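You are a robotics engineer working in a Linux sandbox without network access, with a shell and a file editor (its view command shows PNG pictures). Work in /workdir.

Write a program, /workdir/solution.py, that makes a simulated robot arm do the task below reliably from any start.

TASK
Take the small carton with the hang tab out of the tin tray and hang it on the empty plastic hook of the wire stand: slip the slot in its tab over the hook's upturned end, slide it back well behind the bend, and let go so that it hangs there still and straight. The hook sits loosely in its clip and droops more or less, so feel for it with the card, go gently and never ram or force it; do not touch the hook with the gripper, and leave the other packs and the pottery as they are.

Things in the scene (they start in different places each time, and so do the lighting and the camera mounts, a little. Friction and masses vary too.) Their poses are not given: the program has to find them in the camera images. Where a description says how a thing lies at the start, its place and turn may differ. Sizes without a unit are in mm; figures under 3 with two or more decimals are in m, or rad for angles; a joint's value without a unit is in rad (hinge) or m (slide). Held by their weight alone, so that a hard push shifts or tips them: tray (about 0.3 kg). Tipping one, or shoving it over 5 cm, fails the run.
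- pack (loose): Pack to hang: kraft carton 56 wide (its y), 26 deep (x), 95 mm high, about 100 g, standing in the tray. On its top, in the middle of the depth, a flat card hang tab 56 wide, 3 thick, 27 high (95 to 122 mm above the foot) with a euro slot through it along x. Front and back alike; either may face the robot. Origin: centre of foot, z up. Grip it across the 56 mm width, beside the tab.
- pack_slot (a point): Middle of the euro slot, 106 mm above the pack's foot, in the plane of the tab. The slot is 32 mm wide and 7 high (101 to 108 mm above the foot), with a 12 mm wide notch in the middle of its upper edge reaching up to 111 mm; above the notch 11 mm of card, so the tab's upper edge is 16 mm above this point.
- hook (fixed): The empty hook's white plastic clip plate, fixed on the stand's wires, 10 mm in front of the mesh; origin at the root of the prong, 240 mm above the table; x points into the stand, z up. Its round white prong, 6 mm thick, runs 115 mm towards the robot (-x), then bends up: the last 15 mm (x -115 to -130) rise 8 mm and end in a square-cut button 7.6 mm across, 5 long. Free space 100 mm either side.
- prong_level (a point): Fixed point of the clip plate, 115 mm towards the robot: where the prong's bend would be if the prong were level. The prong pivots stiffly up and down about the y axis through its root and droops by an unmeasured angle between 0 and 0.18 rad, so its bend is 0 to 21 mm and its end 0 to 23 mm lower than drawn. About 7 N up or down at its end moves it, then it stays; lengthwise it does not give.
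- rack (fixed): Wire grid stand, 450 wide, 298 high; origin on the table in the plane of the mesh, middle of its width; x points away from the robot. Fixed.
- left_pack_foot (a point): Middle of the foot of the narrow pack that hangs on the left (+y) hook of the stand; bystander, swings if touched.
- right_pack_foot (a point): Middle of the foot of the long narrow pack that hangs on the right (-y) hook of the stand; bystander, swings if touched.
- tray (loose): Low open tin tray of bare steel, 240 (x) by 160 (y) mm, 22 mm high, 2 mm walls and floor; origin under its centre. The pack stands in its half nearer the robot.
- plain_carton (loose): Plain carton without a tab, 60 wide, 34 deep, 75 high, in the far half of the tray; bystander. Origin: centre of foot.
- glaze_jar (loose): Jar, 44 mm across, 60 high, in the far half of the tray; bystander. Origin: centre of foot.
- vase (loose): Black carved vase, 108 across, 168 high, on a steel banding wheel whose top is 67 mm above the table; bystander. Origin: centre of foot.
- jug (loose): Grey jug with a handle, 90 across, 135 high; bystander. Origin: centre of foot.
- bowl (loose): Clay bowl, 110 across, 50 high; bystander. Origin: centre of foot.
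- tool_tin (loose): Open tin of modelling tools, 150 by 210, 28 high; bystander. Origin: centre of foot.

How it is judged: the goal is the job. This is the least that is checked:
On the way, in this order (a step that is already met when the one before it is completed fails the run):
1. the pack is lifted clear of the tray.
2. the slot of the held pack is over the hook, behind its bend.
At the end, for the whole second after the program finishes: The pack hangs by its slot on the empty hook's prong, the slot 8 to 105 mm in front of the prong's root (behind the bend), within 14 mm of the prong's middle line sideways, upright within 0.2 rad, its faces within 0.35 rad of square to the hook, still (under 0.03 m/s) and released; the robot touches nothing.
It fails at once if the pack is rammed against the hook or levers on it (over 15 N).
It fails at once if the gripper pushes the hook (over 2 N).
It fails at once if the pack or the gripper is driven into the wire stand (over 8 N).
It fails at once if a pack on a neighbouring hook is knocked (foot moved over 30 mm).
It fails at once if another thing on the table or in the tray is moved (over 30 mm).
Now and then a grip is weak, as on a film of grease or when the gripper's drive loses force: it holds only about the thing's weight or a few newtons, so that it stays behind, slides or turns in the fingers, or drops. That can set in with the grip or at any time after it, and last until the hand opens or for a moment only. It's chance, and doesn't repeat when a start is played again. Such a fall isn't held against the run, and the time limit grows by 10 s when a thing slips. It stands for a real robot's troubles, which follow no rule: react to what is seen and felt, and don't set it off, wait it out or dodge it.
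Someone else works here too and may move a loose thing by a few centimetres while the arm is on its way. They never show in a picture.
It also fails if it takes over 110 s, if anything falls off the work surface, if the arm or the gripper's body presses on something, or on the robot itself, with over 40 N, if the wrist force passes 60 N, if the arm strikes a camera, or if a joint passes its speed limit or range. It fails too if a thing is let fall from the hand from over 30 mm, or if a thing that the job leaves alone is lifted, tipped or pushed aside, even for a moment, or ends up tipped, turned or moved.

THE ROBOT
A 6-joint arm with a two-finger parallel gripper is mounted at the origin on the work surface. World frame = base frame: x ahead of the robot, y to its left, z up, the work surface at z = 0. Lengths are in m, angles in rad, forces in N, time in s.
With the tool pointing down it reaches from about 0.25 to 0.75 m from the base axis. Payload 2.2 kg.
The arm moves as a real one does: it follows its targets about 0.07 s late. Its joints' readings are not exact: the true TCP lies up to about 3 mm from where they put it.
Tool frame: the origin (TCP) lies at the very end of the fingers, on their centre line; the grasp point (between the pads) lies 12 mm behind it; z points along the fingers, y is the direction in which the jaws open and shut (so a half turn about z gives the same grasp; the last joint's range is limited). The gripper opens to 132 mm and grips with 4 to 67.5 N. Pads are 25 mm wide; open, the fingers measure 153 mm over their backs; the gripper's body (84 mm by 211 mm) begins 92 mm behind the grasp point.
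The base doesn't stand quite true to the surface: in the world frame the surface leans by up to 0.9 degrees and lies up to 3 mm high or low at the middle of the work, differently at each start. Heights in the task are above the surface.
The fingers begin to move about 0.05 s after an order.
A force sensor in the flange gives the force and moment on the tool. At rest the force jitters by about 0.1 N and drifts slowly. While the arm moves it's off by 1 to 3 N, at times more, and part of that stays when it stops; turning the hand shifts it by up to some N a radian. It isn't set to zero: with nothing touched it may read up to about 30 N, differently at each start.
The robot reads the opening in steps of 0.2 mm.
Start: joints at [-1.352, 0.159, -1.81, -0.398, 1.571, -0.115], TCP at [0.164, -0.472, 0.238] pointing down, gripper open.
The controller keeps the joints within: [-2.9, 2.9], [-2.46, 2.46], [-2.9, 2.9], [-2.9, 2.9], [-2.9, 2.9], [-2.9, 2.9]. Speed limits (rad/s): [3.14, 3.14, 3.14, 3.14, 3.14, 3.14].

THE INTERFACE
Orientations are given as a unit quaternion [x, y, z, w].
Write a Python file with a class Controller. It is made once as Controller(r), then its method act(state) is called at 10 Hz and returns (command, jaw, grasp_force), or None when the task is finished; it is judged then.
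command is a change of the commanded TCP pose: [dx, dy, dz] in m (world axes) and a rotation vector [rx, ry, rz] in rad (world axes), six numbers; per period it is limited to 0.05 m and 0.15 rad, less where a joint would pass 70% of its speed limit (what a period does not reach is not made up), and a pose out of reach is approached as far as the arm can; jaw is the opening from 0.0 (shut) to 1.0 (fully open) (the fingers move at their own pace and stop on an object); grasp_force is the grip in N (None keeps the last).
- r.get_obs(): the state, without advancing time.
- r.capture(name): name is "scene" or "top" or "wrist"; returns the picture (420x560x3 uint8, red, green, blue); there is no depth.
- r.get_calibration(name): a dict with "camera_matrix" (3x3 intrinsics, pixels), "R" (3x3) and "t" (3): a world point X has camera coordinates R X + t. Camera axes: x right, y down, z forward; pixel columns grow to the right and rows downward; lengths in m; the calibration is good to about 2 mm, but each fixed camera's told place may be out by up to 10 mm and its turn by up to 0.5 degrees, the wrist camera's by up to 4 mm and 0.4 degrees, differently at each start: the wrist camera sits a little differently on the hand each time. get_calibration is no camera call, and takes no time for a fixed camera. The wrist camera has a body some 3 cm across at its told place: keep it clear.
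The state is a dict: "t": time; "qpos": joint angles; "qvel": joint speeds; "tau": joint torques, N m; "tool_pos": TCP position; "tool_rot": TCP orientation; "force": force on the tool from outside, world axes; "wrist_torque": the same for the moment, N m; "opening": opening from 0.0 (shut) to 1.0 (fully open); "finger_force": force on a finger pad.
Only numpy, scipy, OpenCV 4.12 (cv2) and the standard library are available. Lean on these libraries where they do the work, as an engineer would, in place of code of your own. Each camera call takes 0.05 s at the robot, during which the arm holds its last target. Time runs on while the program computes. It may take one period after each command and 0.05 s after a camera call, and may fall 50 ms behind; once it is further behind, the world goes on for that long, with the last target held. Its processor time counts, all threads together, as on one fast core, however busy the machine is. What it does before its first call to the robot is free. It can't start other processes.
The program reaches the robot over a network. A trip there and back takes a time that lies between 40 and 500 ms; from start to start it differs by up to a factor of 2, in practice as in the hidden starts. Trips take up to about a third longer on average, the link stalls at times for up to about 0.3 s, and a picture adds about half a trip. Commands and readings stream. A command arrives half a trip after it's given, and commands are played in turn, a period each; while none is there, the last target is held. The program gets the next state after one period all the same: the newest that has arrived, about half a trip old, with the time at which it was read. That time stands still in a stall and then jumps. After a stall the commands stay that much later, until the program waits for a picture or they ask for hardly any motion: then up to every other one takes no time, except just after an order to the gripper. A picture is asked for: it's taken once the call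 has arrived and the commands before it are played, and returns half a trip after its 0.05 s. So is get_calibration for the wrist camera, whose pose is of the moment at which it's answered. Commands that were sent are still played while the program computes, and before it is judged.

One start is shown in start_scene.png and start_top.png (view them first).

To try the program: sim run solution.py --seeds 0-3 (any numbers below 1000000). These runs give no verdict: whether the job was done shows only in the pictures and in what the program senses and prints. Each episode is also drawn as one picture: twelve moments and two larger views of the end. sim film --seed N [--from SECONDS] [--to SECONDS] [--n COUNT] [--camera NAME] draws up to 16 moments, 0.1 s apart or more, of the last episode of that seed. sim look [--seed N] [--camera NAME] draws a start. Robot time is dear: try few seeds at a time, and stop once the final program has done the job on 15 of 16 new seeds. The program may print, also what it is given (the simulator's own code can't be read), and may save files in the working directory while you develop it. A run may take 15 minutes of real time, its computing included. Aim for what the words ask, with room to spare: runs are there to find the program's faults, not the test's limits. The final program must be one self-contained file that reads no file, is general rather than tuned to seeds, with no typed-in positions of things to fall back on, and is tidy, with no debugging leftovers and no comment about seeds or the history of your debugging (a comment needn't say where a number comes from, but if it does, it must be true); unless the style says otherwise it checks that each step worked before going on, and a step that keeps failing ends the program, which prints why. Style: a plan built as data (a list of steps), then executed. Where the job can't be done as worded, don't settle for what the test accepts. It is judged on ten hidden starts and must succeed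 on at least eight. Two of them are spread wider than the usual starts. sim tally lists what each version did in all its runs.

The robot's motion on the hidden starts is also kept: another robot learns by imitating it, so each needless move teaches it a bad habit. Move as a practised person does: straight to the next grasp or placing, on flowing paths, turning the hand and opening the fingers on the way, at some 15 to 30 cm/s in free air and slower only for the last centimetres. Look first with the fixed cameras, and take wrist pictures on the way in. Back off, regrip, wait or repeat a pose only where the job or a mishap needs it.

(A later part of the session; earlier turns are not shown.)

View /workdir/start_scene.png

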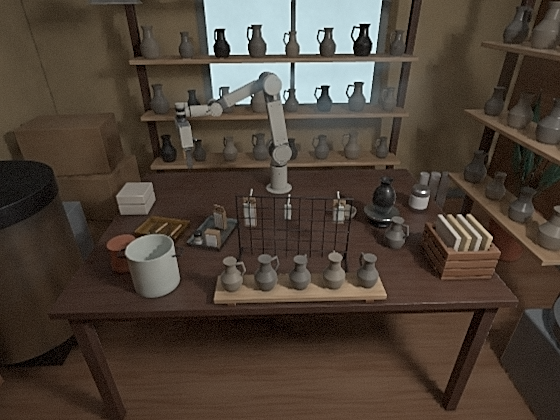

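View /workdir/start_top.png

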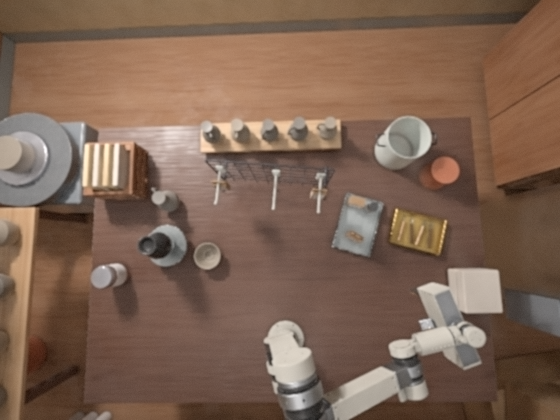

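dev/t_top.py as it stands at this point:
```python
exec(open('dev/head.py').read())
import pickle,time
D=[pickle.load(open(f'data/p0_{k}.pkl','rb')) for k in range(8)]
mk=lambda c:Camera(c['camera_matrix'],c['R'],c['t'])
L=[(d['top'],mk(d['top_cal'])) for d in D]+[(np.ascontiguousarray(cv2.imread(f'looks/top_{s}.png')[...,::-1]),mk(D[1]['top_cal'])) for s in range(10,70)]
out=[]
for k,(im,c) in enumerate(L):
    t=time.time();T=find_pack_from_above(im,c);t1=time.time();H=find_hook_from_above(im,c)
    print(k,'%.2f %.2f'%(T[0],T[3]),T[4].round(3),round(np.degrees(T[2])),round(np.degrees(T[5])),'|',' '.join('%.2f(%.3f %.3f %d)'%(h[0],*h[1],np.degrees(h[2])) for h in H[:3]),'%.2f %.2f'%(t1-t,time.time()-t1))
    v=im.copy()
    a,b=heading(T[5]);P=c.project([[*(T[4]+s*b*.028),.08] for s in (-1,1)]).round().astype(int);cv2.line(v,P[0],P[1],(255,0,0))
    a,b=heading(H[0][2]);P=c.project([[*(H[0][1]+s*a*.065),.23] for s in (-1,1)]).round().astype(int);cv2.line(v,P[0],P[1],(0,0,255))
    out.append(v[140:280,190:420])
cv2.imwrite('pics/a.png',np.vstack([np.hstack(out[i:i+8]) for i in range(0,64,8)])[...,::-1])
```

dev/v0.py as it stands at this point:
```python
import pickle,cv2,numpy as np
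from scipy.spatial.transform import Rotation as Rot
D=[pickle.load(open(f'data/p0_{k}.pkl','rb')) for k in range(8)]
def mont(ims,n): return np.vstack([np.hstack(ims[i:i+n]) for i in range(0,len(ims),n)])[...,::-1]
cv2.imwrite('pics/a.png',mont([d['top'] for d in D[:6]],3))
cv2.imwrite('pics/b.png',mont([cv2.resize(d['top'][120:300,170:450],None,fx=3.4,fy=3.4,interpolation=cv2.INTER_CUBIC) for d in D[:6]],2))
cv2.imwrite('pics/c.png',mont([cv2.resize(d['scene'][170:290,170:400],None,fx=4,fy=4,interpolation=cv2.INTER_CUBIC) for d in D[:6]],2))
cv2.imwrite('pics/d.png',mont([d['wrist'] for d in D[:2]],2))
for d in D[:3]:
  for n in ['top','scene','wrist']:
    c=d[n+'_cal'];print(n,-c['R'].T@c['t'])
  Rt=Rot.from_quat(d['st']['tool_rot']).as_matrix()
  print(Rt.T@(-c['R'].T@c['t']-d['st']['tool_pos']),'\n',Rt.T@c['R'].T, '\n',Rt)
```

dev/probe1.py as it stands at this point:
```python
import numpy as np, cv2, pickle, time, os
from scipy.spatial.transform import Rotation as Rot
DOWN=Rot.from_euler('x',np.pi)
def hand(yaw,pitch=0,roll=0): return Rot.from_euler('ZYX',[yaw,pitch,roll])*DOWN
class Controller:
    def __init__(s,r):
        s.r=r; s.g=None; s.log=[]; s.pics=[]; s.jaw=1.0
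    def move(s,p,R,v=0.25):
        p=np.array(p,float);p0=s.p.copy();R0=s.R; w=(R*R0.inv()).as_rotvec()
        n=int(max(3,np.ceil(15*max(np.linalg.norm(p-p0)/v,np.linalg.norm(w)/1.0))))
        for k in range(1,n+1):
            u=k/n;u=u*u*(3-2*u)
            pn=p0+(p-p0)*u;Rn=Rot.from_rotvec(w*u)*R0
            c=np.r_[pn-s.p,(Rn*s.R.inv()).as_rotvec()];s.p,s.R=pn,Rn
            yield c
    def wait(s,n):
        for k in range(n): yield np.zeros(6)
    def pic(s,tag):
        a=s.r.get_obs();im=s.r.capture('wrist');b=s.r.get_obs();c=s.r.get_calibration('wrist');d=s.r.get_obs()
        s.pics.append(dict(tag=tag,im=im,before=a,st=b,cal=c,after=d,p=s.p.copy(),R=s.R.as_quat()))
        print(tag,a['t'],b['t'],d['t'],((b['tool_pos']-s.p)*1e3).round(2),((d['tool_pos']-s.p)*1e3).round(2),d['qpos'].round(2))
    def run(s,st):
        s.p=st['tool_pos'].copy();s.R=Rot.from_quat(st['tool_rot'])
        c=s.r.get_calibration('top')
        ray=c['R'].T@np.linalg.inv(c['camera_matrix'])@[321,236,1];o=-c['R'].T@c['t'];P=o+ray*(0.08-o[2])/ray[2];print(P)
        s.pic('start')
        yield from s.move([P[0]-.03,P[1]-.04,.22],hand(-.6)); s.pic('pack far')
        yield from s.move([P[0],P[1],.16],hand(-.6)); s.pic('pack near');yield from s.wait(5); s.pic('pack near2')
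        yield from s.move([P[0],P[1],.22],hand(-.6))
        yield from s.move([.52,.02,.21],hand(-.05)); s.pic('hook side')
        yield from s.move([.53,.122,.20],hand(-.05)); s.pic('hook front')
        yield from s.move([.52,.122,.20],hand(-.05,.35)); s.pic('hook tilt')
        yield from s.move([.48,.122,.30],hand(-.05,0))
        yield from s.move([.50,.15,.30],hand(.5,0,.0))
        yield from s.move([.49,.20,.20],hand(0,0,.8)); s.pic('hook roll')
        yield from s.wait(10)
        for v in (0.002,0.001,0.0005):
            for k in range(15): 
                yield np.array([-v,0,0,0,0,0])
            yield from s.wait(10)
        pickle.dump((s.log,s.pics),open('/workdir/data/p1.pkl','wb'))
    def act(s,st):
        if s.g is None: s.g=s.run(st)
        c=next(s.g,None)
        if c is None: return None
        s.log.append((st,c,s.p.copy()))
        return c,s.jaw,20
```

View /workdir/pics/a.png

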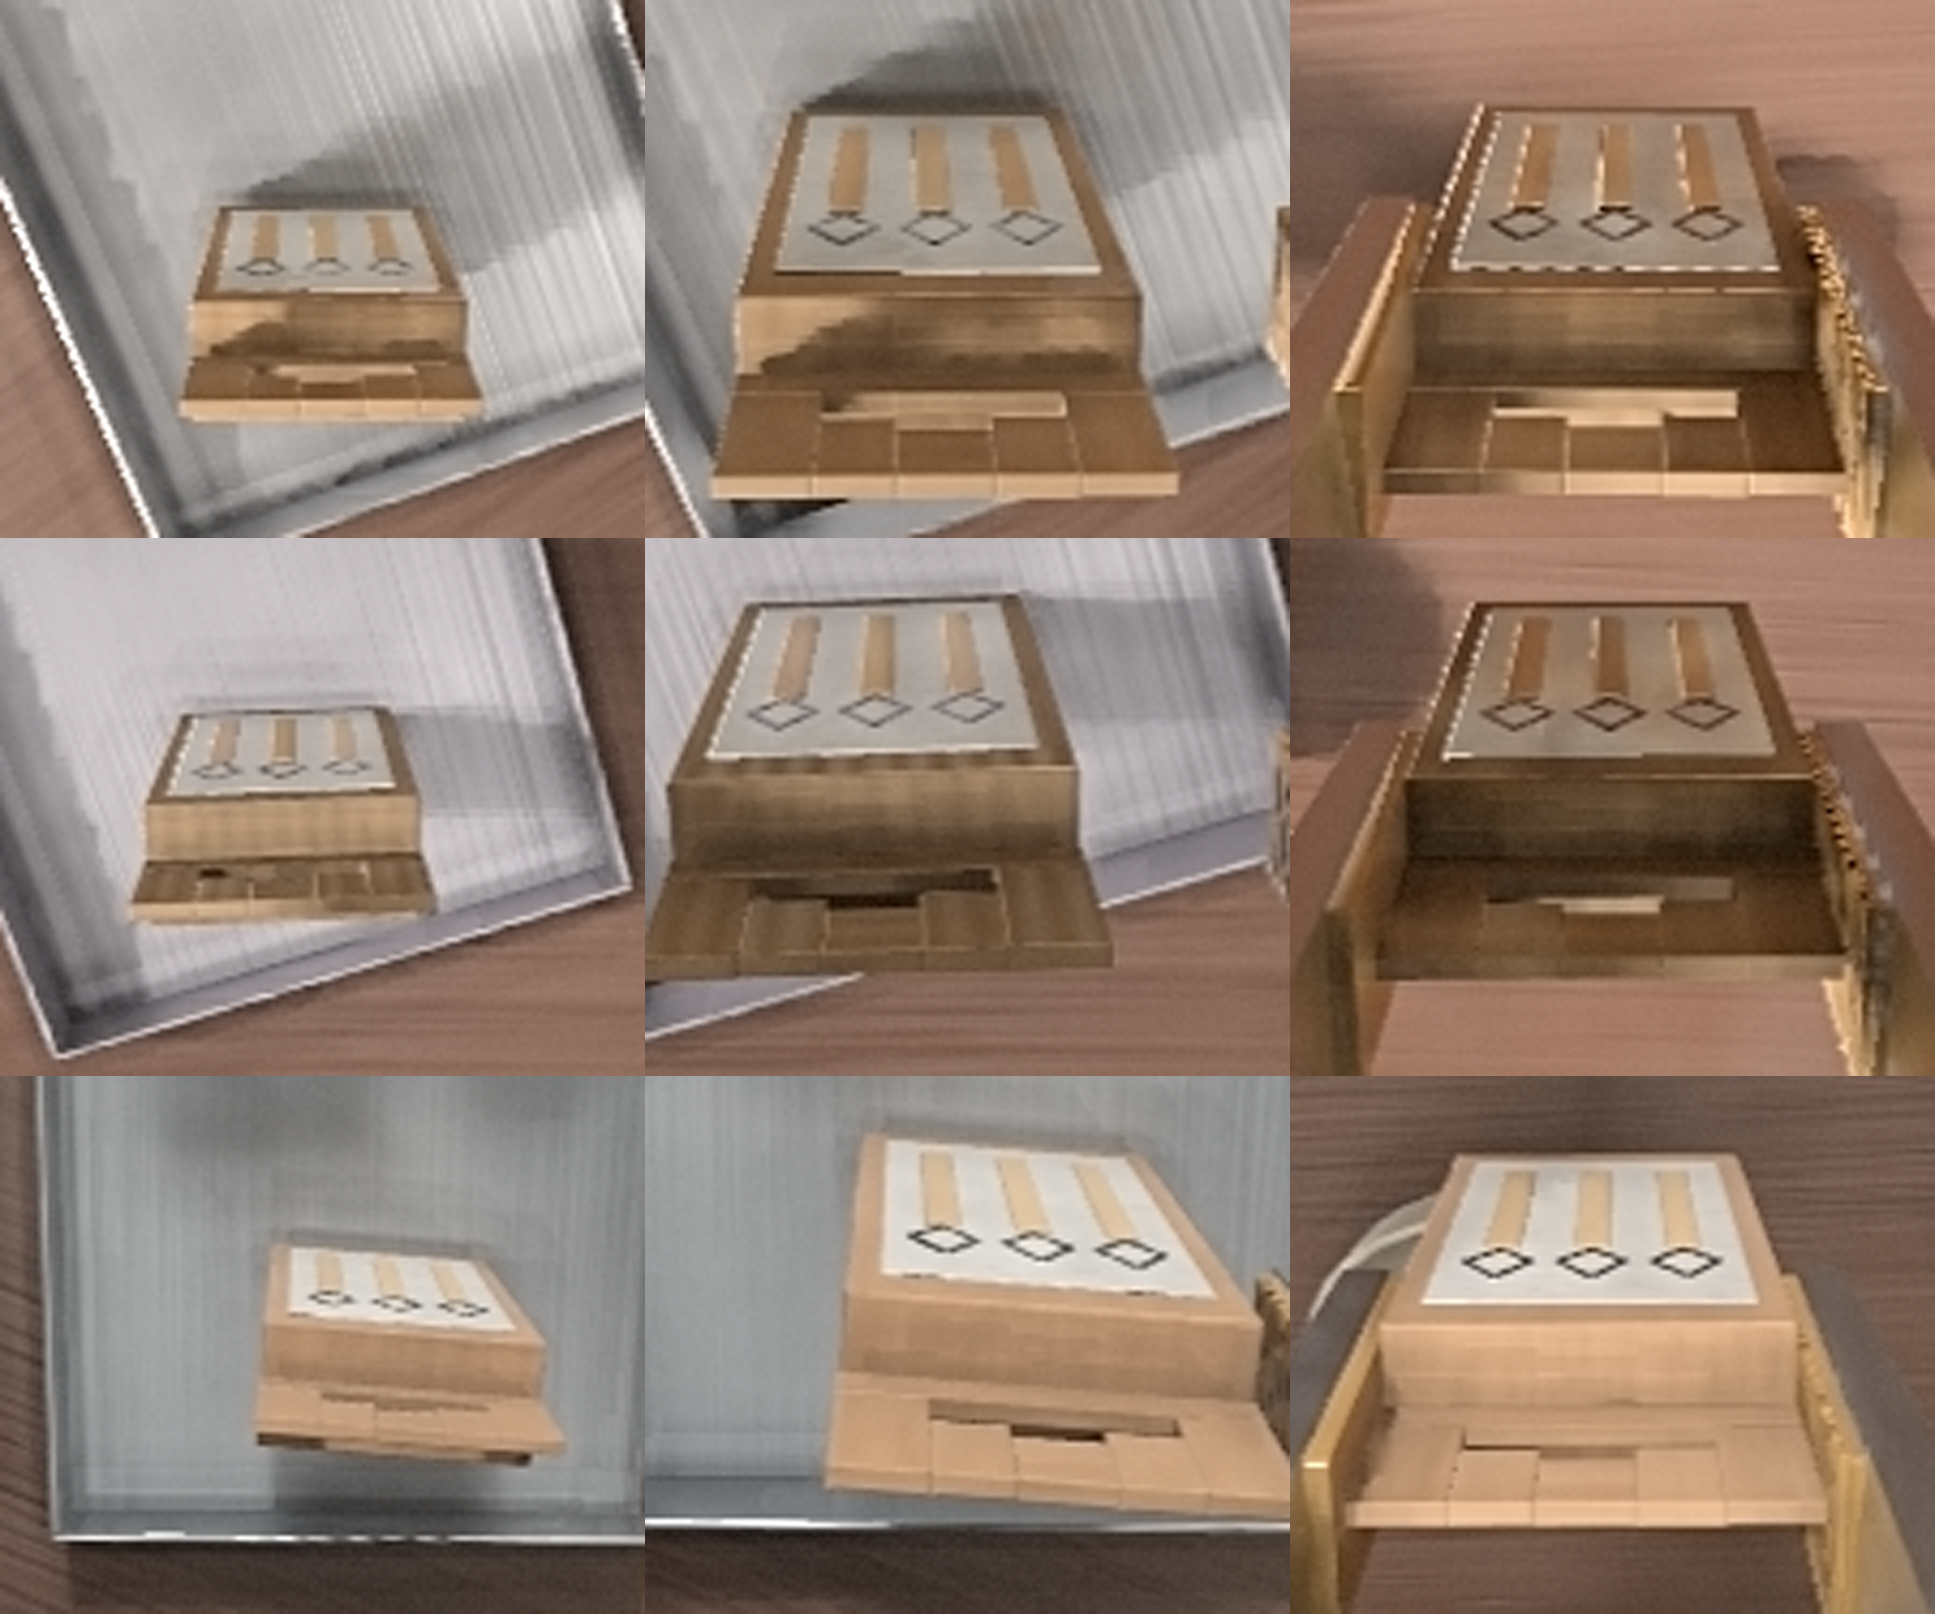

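```bash
cd /workdir; cat > dev/t_hook.py <<'E'
exec(open('dev/head.py').read())
import pickle,glob,time
np.set_printoptions(suppress=True,linewidth=200,precision=2)
def sample(img,uv):
    sh=uv.shape[:-1]; m=uv.reshape(-1,uv.shape[-2],2).astype(np.float32)
    return ndimage.map_coordinates(img,[uv[...,1],uv[...,0]],order=1,mode='nearest')
UP=np.arctan2(8,15)
def hook_outline(p,cam,L=0.0195):
    R=Rot.from_euler('ZY',[p[3],-p[4]]).as_matrix()
    tip=p[:3]; u=R@[np.cos(UP),0,-np.sin(UP)]; a=R[:,0]; bend=tip+L*u
    P=[];N=[];K=[]
    for k,(o,ax,ss,rad) in enumerate([(tip,u,np.linspace(.001,.004,4),.0038),(tip,u,np.linspace(.007,L-.002,10),.003),(bend,a,np.linspace(.003,.085,30),.003)]):
        c=o+ss[:,None]*ax; n=np.cross(ax,c-cam.pos);n/=np.linalg.norm(n,axis=1)[:,None]
        for s in(1,-1): P.append(c+s*rad*n);N.append(s*n);K+= [k]*len(c)
    v=cam.pos-tip; v=v-(v@u)*u; v/=np.linalg.norm(v); n=np.cross(u,v)
    an=np.linspace(-.9,.9,9)
    P.append(tip+.0038*(np.cos(an)[:,None]*v+np.sin(an)[:,None]*n));N.append(np.tile(-u,(9,1)));K+=[3]*9
    return np.vstack(P),np.vstack(N),np.array(K)
def proj(P,N,cam):
    uv=cam.project(P);n=cam.project(P+1e-4*N)-uv
    return uv,n/np.linalg.norm(n,axis=-1,keepdims=True)
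def edges(g,uv,n,reach):
    s=np.arange(-reach-1,reach+1.01,.25)
    pr=sample(g,uv[:,None]+s[None,:,None]*n[:,None])
    d=-ndimage.gaussian_filter1d(pr,2.5,axis=1,order=1)*4
    k=d[:,4:-4].argmax(1)+4;i=np.arange(len(k))
    a,b,c=d[i,k-1],d[i,k],d[i,k+1]
    off=s[k]+.25*np.clip(.5*(a-c)/np.minimum(a-2*b+c,-1e-6),-1,1)
    ok=(b>6)&(uv>3).all(1)&(uv<[556,325]).all(1)
    return uv+off[:,None]*n,ok
def fit(views,p,L=.0195,verbose=False):
    for reach in(4,2,1.5):
        M=[]
        for g,cam in views:
            P,N,K=hook_outline(p,cam,L);uv,n=proj(P,N,cam);e,ok=edges(g,uv,n,reach);M.append((e,n,ok))
        def res(q): return np.concatenate([((cam.project(hook_outline(q,cam,L)[0])-e)*n).sum(1)[ok] for (g,cam),(e,n,ok) in zip(views,M)])
        r=optimize.least_squares(res,p,loss='soft_l1',f_scale=.3,x_scale=[.001]*3+[.02]*2);p=r.x
    if verbose:
        for (g,cam),(e,n,ok) in zip(views,M):
            rr=((cam.project(hook_outline(p,cam,L)[0])-e)*n).sum(1)
            s=np.sign(n[:,0])
            print('    bias',np.array([np.median(rr[ok&(K==k)]) for k in range(4)]),'shift',np.array([np.mean((rr*s)[ok&(K==k)]) for k in range(3)]),ok.mean().round(2))
    return p,r.cost/len(r.fun)
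def coarse(views,p0):
    best=(-1e9,)
    G=[cv2.GaussianBlur(g,(0,0),1.5) for g,c in views]
    d=np.stack(np.meshgrid(np.arange(-.03,.03,.002),np.arange(-.024,.024,.002),np.arange(-.016,.017,.004)),-1).reshape(-1,1,3)
    for dy in(-.04,0,.04):
        p=p0+[0,0,0,dy,0];sc=0
        for g,(_,cam) in zip(G,views):
            P,N,K=hook_outline(p,cam);m=(K!=2)|(np.arange(len(K))%5==0);P,N=P[m],N[m];n=proj(P,N,cam)[1];uv=cam.project(P+d)
            sc=sc+np.clip(sample(g,uv-1.5*n)-sample(g,uv+1.5*n),-40,40).mean(1)
        if sc.max()>best[0]: best=(sc.max(),p+np.r_[d[sc.argmax(),0],0,0])
    return best[1]
if __name__=='__main__':
  for f in sorted(glob.glob('data/p2_*')):
    log,pics,P,yaw,H=pickle.load(open(f,'rb'))
    V={p['tag']:(p['im'][...,2].astype(np.float32),Camera(p['cal']['camera_matrix'],p['cal']['R'],p['cal']['t'])) for p in pics[4:]}
    p0=np.r_[H[1]-.065*heading(H[2])[0],.236,H[2],.09]
    p=coarse(list(V.values()),p0);print(f,p0*1e3,p*1e3)
    p,c=fit(list(V.values()),p,verbose=True);print('all',p*1e3,c)
    for L in(.016,.017,.018,.0195,.021): print(L,fit([V['A'],V['C']],p,L)[1])
    for pr in['AB','BC','AC','AD','AE','BE','ABC']:
        q,c=fit([V[k] for k in pr],p);print(pr,(q-p)*1e3,round(c,3))
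    print([((x['after']['tool_pos']-x['st']['tool_pos'])*1e3).round(2) for x in pics[4:]])
E
python3 dev/t_hook.py
```

```text
data/p2_452.pkl [563.09 123.4  236.   -52.36  90.  ] [555.09 117.4  244.   -52.36  90.  ]
    bias [-0.57 -0.14  0.01  0.92] shift [ 0.02  0.25 -0.01] 0.52
    bias [-0.25  0.08 -0.27 -0.13] shift [-0.17 -0.23  0.03] 0.98
    bias [-0.16  0.2  -0.02 -0.5 ] shift [0.1  0.12 0.14] 0.53
    bias [-0.7  -1.02 -1.41 -1.24] shift [-0.71 -1.01 -1.37] 0.49
    bias [-0.35 -0.28 -0.32  0.39] shift [0.21 0.17 0.36] 0.98
all [555.23 117.39 243.97 -34.01  41.38] 0.08734286808506497
0.016 0.12091826524932692
0.017 0.10802857476294925
0.018 0.07903401564495424
0.0195 0.05178891143755825
0.021 0.065350866554478
AB [ 0.37 -0.1   0.13  1.36 -1.82] 0.04
BC [-0.32 -0.08 -0.08  1.53 -0.11] 0.026
AC [ 0.15  0.09 -0.04 -1.67  0.46] 0.052
AD [ 2.16 -1.99  1.88 -5.   11.85] 0.041
AE [ 0.18  0.29 -0.36 -1.39  2.87] 0.059
BE [ 0.78 -0.01  0.72  2.19 54.67] 0.031
ABC [-0.02  0.02  0.03 -0.06 -1.4 ] 0.045
[array([-0.05,  0.29, -0.5 ]), array([ 0., -0., -0.]), array([0., 0., 0.]), array([-0.01, -0.56,  0.22]), array([0.85, 0.18, 0.71])]
data/p2_504.pkl [559.09  36.6  236.    52.36  90.  ] [561.09  40.6  232.    92.36  90.  ]
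    bias [-0.6   0.15  1.17 -0.18] shift [ 0.64  0.29 -0.27] 0.48
    bias [-0.57  0.68  0.82 -0.12] shift [-0.44 -0.5  -0.33] 0.74
    bias [-0.2   0.32  0.13  0.58] shift [ 0.08 -0.07  0.07] 0.66
    bias [ 0.83 -0.45 -1.39   nan] shift [-0.47 -0.44 -1.29] 0.4
    bias [  nan -1.75 -0.86 -0.46] shift [ nan 1.75 1.48] 0.68
all [561.32  40.36 231.25  81.44 157.14] 0.18937192893438023
0.016 0.10165288698152085
0.017 0.10607296633751456
0.018 0.08984686563159168
0.0195 0.07938509756110217
0.021 0.0798679250696804
AB [  0.37  -0.37   0.65   1.05 -12.1 ] 0.142
BC [-0.2  -0.37 -0.55  0.14  2.57] 0.103
AC [ 0.14  0.11 -0.02 -4.29 -1.09] 0.079
AD [  1.55  -1.63   1.98 -25.25  25.71] 0.067
AE [ -1.9    2.6   -2.52 -24.47   1.77] 0.132
BE [  -3.      1.22    0.8    18.83 -892.38] 0.232
ABC [ 0.06  0.03  0.03 -4.03 -4.05] 0.126
[array([ 0.02,  0.26, -0.18]), array([ 0.42, -0.  ,  0.34]), array([ 0.05,  0.  , -0.  ]), array([-0.09, -0.59,  0.23]), array([0.61, 0.48, 0.34])]
data/p2_508.pkl [563.09 139.4  236.   -52.36  90.  ] [561.09 131.4  248.   -92.36  90.  ]
    bias [-1.14 -0.08  1.44 -0.54] shift [ 1.17 -0.26  0.45] 0.53
    bias [0.13 1.08 0.27 0.15] shift [-0.33 -0.2  -0.22] 0.94
    bias [ 0.59  0.44 -0.99  1.21] shift [-0.97  0.16  0.98] 0.38
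    bias [-1.62  1.17 -1.61 -0.66] shift [-1.62  0.16 -1.58] 0.39
    bias [-0.02  0.15  0.27  0.08] shift [0.69 0.67 0.51] 0.94
all [560.64 131.59 247.1  -82.71  49.09] 0.15177332305596286
0.016 0.20030968474271119
0.017 0.20234174393190427
0.018 0.15384871343003553
0.0195 0.17742595350440576
0.021 0.17489909941787365
AB [-0.01 -0.1   0.12  0.14 -1.99] 0.115
BC [  0.45  -0.13   0.4   -6.51 -74.53] 0.075
AC [  0.17  -0.26   0.28  32.38 -28.56] 0.177
AD [ 0.87 -1.83  1.8  -2.82 20.18] 0.119
AE [  0.51   0.5    1.18  -4.31 -23.36] 0.105
BE [ 0.12  0.18 -0.01 -1.56  8.62] 0.09
ABC [  0.35  -0.01   0.5   -6.31 -57.93] 0.071
[array([ 0.06,  0.02, -0.03]), array([ 0.,  0., -0.]), array([0.  , 0.01, 0.01]), array([-0.  , -0.68,  0.24]), array([ 0.29,  0.13, -0.07])]
numpy/_core/fromnumeric.py:3860: RuntimeWarning: Mean of empty slice.
  return _methods._mean(a, axis=axis, dtype=dtype,
numpy/_core/_methods.py:144: RuntimeWarning: invalid value encountered in scalar divide
  ret = ret.dtype.type(ret / rcount)
```

```bash
cd /workdir; cat > dev/t_hook2.py <<'E'
__name__='x'
exec(open('dev/t_hook.py').read())
def camof(p):
    c=p['cal'];a=p['after'];s=p['st']
    Ra=Rot.from_quat(a['tool_rot']).as_matrix();Rs=Rot.from_quat(s['tool_rot']).as_matrix()
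    Rc=c['R']@Ra;pc=Ra.T@(-c['R'].T@c['t']-a['tool_pos'])
    R=Rc@Rs.T;return Camera(c['camera_matrix'],R,-R@(s['tool_pos']+Rs@pc))
rows=[]
for f in sorted(glob.glob('data/p2_*')):
    log,pics,P,yaw,H=pickle.load(open(f,'rb'))
    V={p['tag']:(p['im'][...,2].astype(np.float32),camof(p)) for p in pics[4:]}
    p0=np.r_[H[1]-.065*heading(H[2])[0],.236,H[2],.09]
    W=[V[k] for k in 'ABC']
    p=coarse(W,p0);p,c=fit(W,p);p,c=fit(W,p);p,c=fit(W,p,verbose=True);print('all',p*1e3,c)
    for pr in['AB','BC','AC']:
        q,c=fit([V[k] for k in pr],p);print(pr,(q-p)*1e3,round(c,3))
    row=[]
    for x in pics[4:]:
        cam=V[x['tag']][1];uv=cam.project(hook_outline(p,cam)[0]);x0=int(np.clip(uv[0,0]-45,0,470))
        im=cv2.resize(x['im'][60:260,x0:x0+90],None,fx=3,fy=3,interpolation=cv2.INTER_CUBIC)
        for u in uv: cv2.circle(im,np.round((u-[x0,60]+.5)*3-.5).astype(int),1,(255,0,0),-1)
        row.append(im)
    rows.append(np.hstack(row))
cv2.imwrite('pics/a.png',np.vstack(rows)[...,::-1])
E
python3 dev/t_hook2.py
```

View /workdir/pics/a.png

```text
    bias [-0.62 -0.15 -0.03  0.44] shift [-0.    0.2   0.11] 0.53
    bias [-0.25  0.08 -0.21  0.01] shift [-0.26 -0.32 -0.06] 0.98
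    bias [-0.12  0.2  -0.01 -0.34] shift [0.04 0.09 0.2 ] 0.53
all [555.2  117.45 244.03 -34.14  42.57] 0.03926971322022179
AB [ 0.28 -0.14  0.2   1.56 -1.75] 0.034
BC [-0.28 -0.13 -0.13  1.72 -1.24] 0.026
AC [ 0.03  0.07  0.03  0.26 -1.76] 0.038
    bias [-0.61 -0.19 -0.47 -0.35] shift [-0.08  0.28  0.12] 0.4
    bias [-0.55  0.4  -0.08 -0.19] shift [-0.61 -0.3   0.18] 0.9
    bias [-0.2   0.34  0.1   0.42] shift [0.12 0.03 0.16] 0.65
all [561.34  40.52 231.47  53.58 123.82] 0.07126366586831702
AB [-0.   -0.22 -0.05  1.15 51.24] 0.07
BC [-0.12 -0.21 -0.38  2.85  5.8 ] 0.046
AC [-0.   -0.12 -0.31 22.87 30.9 ] 0.081
    bias [-0.38 -0.07 -0.11 -0.9 ] shift [0.38 0.   0.02] 0.6
    bias [ 0.16  1.08  0.15 -0.02] shift [-0.24 -0.08 -0.02] 0.94
    bias [ 0.7   0.68 -0.47  0.96] shift [-0.26  0.21  0.58] 0.41
all [560.96 131.57 247.59 -88.95  -8.3 ] 0.07353443886160473
AB [-0.09 -0.05  0.18  0.79 -2.89] 0.051
BC [  0.12  -0.12  -0.08  -0.29 -17.18] 0.075
AC [ 0.04 -0.01  0.02  5.59 -7.2 ] 0.081
```

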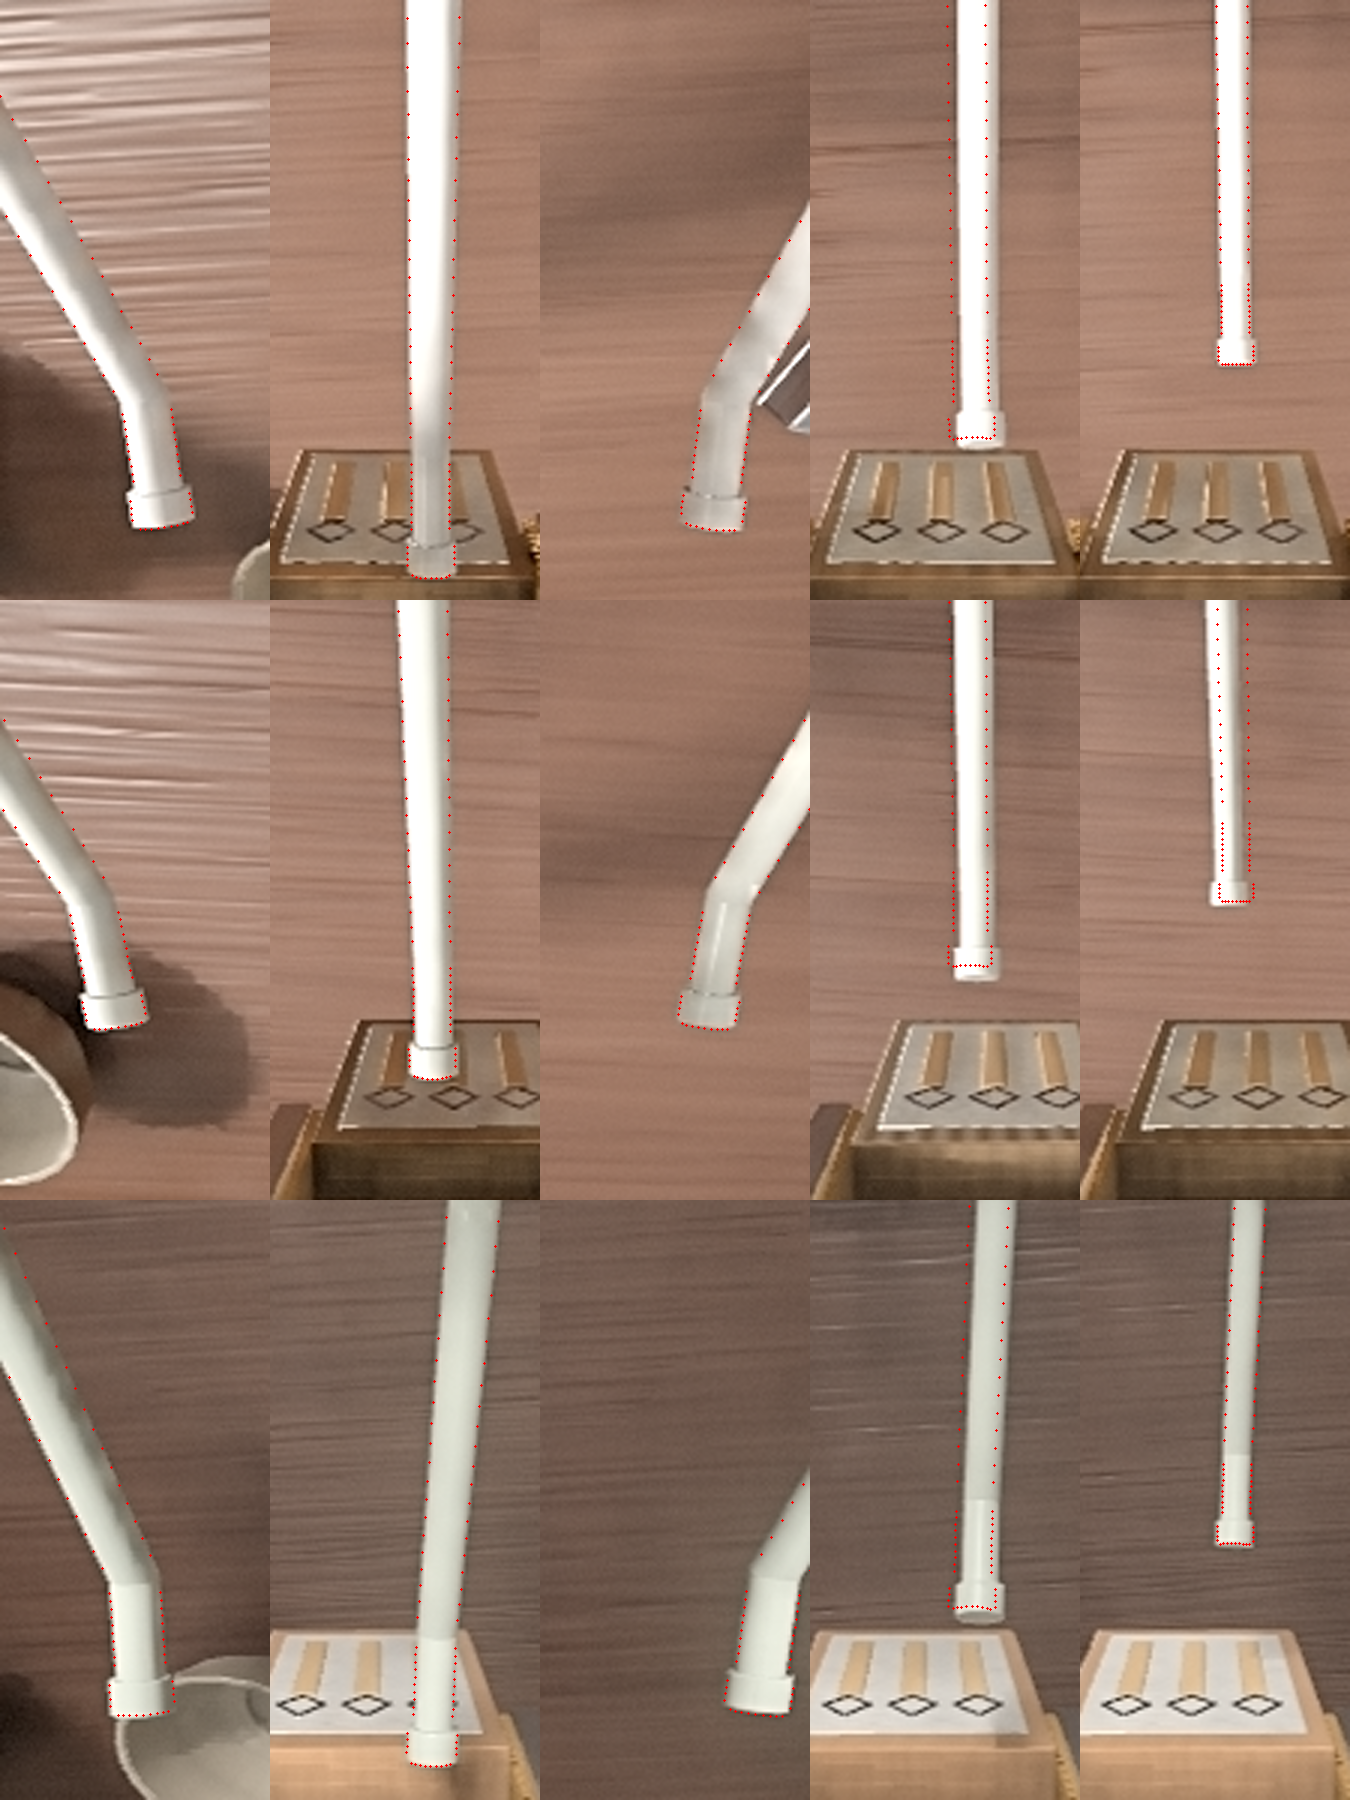

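```bash
cd /workdir; cat > dev/t_pack.py <<'E'
__name__='x'
exec(open('dev/t_hook.py').read())
def camof(p):
    c=p['cal'];a=p['after'];s=p['st']
    Ra=Rot.from_quat(a['tool_rot']).as_matrix();Rs=Rot.from_quat(s['tool_rot']).as_matrix()
    Rc=c['R']@Ra;pc=Ra.T@(-c['R'].T@c['t']-a['tool_pos'])
    R=Rc@Rs.T;return Camera(c['camera_matrix'],R,-R@(s['tool_pos']+Rs@pc))
BOX=np.array([[[-13,-28,0],[13,28,95]],[[-1.5,-28,95],[1.5,28,122]]])/1e3
def cast(o,d):
    a=(BOX[:,0,None]-o)/d;b=(BOX[:,1,None]-o)/d
    n=np.minimum(a,b).max(-1);f=np.maximum(a,b).min(-1)
    return np.where(n<f,n,np.inf).min(0)
def edgepts():
    P=[];T=[]
    for lo,hi in BOX:
        for ax in range(3):
            o=[i for i in range(3) if i!=ax]
            for a,b in itertools.product((lo,hi),repeat=2):
                for s in np.arange(lo[ax]+.0014,hi[ax]-.001,.002):
                    p=np.zeros(3);p[ax]=s;p[o[0]]=a[o[0]];p[o[1]]=b[o[1]];P.append(p);T.append(np.eye(3)[ax])
    return np.array(P),np.array(T)
EP,ET=edgepts()
def outline(R,p,cam):
    o=R.T@(cam.pos-p);d=EP-o;n=np.cross(ET,d);n/=np.linalg.norm(n,axis=1)[:,None]
    a=np.isfinite(cast(o,d+5e-5*n));b=np.isfinite(cast(o,d-5e-5*n))
    m=a!=b
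    return EP[m],(n*np.where(a,-1,1)[:,None])[m]
def cedges(im,uv,n,reach):
    s=np.arange(-reach-1,reach+1.01,.25)
    q=(uv[:,None]+s[None,:,None]*n[:,None]).astype(np.float32)
    pr=np.stack([sample(im[...,c],q) for c in range(3)],-1)
    d=np.linalg.norm(ndimage.gaussian_filter1d(pr,2.5,axis=1,order=1)*4,axis=-1)
    k=d[:,4:-4].argmax(1)+4;i=np.arange(len(k))
    a,b,c=d[i,k-1],d[i,k],d[i,k+1]
    off=s[k]+.25*np.clip(.5*(a-c)/np.minimum(a-2*b+c,-1e-6),-1,1)
    return uv+off[:,None]*n,(b>8)&(b>=a)&(b>=c)
def pose(q): return Rot.from_euler('ZYX',q[3:6]).as_matrix(),q[:3]
def fitp(views,q,sig):
    q0=q.copy()
    for reach in(5,4,3,2,1.5,1.5):
        M=[]
        for im,cam in views:
            R,p=pose(q);P,N=outline(R,p,cam);uv,n=proj(P@R.T+p,N@R.T,cam);e,ok=cedges(im,uv,n,reach);M.append((P[ok],e[ok],n[ok]))
        def res(q):
            R,p=pose(q)
            return np.concatenate([((cam.project(P@R.T+p)-e)*n).sum(1) for (im,cam),(P,e,n) in zip(views,M)]+[(q-q0)/sig*.5])
        r=optimize.least_squares(res,q,loss='soft_l1',f_scale=.3,x_scale=[.001]*3+[.02]*3);q=r.x
    return q,np.median(r.fun),np.median(abs(r.fun))
rows=[]
for f in sorted(glob.glob('data/p2_*')):
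    log,pics,P,yaw,H=pickle.load(open(f,'rb'))
    V=[(p['im'].astype(np.float32),camof(p)) for p in pics[:2]]
    y=(V[0][0][...,0]-V[0][0][...,2])/V[0][0].sum(-1);y=np.clip(y,0,.1)
    best=(-9,)
    d=np.stack(np.meshgrid(np.arange(-.03,.03,.002),np.arange(-.03,.03,.002),[0]),-1).reshape(-1,1,3)
    for a in yaw+np.arange(-.3,.3,.05):
        q=np.r_[P,.002,a,0,0];R,p=pose(q);A,N=outline(R,p,V[0][1]);A=A@R.T+p;n=proj(A,N@R.T,V[0][1])[1];uv=V[0][1].project(A+d)
        sc=(sample(y,uv-2*n)-sample(y,uv+2*n)).mean(1)
        if sc.max()>best[0]:best=(sc.max(),q+np.r_[d[sc.argmax(),0],0,0,0])
    sig=np.array([.01,.01,.01,.1,.003,.003])
    q,*c=fitp(V,best[1],sig);print(f,q*1e3,c)
    for v in V: r,*c=fitp([v],q,sig);print('   ',(r-q)*1e3,c)
    R,p=pose(q)
    Y,Z=np.meshgrid(np.arange(-.035,.035,.0002),np.arange(.13,-.01,-.0002))
    for x in(.013,):
      for im,cam in V[1:]:
        uv=cam.project(np.stack([np.full_like(Y,x),Y,Z],-1)@R.T+p).astype(np.float32)
        o=cv2.remap(im,uv,None,cv2.INTER_CUBIC).clip(0,255).astype(np.uint8);rows.append(o)
        b=o[...,2].astype(float)
        g=np.gradient(b[280:550].mean(0));print('label y',Y[0,30+g[30:80].argmax()]*1e3,Y[0,270+g[270:320].argmin()]*1e3)
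        g=np.gradient(b[:,np.r_[65:85,130:150,200:220,265:285]].mean(1));print('label z',Z[180+g[180:240].argmax(),0]*1e3,Z[570+g[570:650].argmin(),0]*1e3)
cv2.imwrite('pics/a.png',np.hstack(rows)[...,::-1])
E
python3 dev/t_pack.py
cat > dev/fk.py <<'E'
import pickle,glob,numpy as np
from scipy.spatial.transform import Rotation as Rot
np.set_printoptions(suppress=True,precision=4)
S=[l[0] for f in glob.glob('data/p2_*')+['data/p1.pkl'] for l in pickle.load(open(f,'rb'))[0]]
A=[];b=[]
for s in S:
    q=s['qpos'];R1=Rot.from_euler('z',q[0]);R2=R1*Rot.from_euler('y',q[1]);R3=R2*Rot.from_euler('y',-q[2]);R4=R3*Rot.from_euler('y',q[3]);Rt=Rot.from_quat(s['tool_rot'])
    A.append(np.c_[[0,0,1],R1.as_matrix()[:,:2],R2.as_matrix()[:,[0,2]],R3.as_matrix()[:,[0,2]],R4.as_matrix()[:,[0,2]],Rt.as_matrix()[:,2]]);b.append(s['tool_pos'])
A=np.vstack(A);b=np.concatenate(b);x=np.linalg.lstsq(A,b,rcond=None)[0];print(x,abs(A@x-b).max())
E
python3 dev/fk.py
```

View /workdir/pics/a.png

```text
data/p2_452.pkl [ 439.88 -194.21   -3.71 -621.96   12.19    4.33] [np.float64(0.09508941404317175), np.float64(0.3250576075371645)]
    [-0.02 -0.17 -2.84 -8.93  0.44  1.93] [np.float64(0.0025031722490500732), np.float64(0.14619709613333984)]
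    [-0.14  0.35 -0.2  -4.06  0.57  0.64] [np.float64(0.0023201316229789796), np.float64(0.1699433424034307)]
label y -23.600000000000072 23.99999999999964
label z 84.99999999999872 0.9999999999963094
data/p2_504.pkl [ 504.16 -305.08   -4.23   32.96  -15.36    3.23] [np.float64(0.08846826325443916), np.float64(0.24621127131604617)]
    [ -5.28   2.9  -22.05  33.93 -13.22  -0.27] [np.float64(0.05078362943303548), np.float64(0.3200136262602731)]
    [-0.15 -0.    0.19  0.52  1.36  0.46] [np.float64(0.06662160241517844), np.float64(0.22181063696369158)]
label y -23.400000000000073 24.199999999999637
label z 86.59999999999876 4.799999999996418
data/p2_508.pkl [ 515.59 -366.29    1.37  331.24   24.82    2.73] [np.float64(0.026723518366787456), np.float64(0.18204835259327098)]
    [ 0.17  0.37 -0.79 -9.39  1.01  2.5 ] [np.float64(0.008287216117919272), np.float64(0.16141165440336258)]
    [-0.23 -0.14  0.1   2.35  1.78 -0.77] [np.float64(-0.005470740027495299), np.float64(0.17482343861914038)]
label y -23.80000000000007 23.199999999999644
label z 86.39999999999876 2.5999999999963554
[ 0.2472 -0.      0.0572  0.      0.3709  0.      0.2933  0.      0.1677
  0.2614] 6.106226635438361e-16
```

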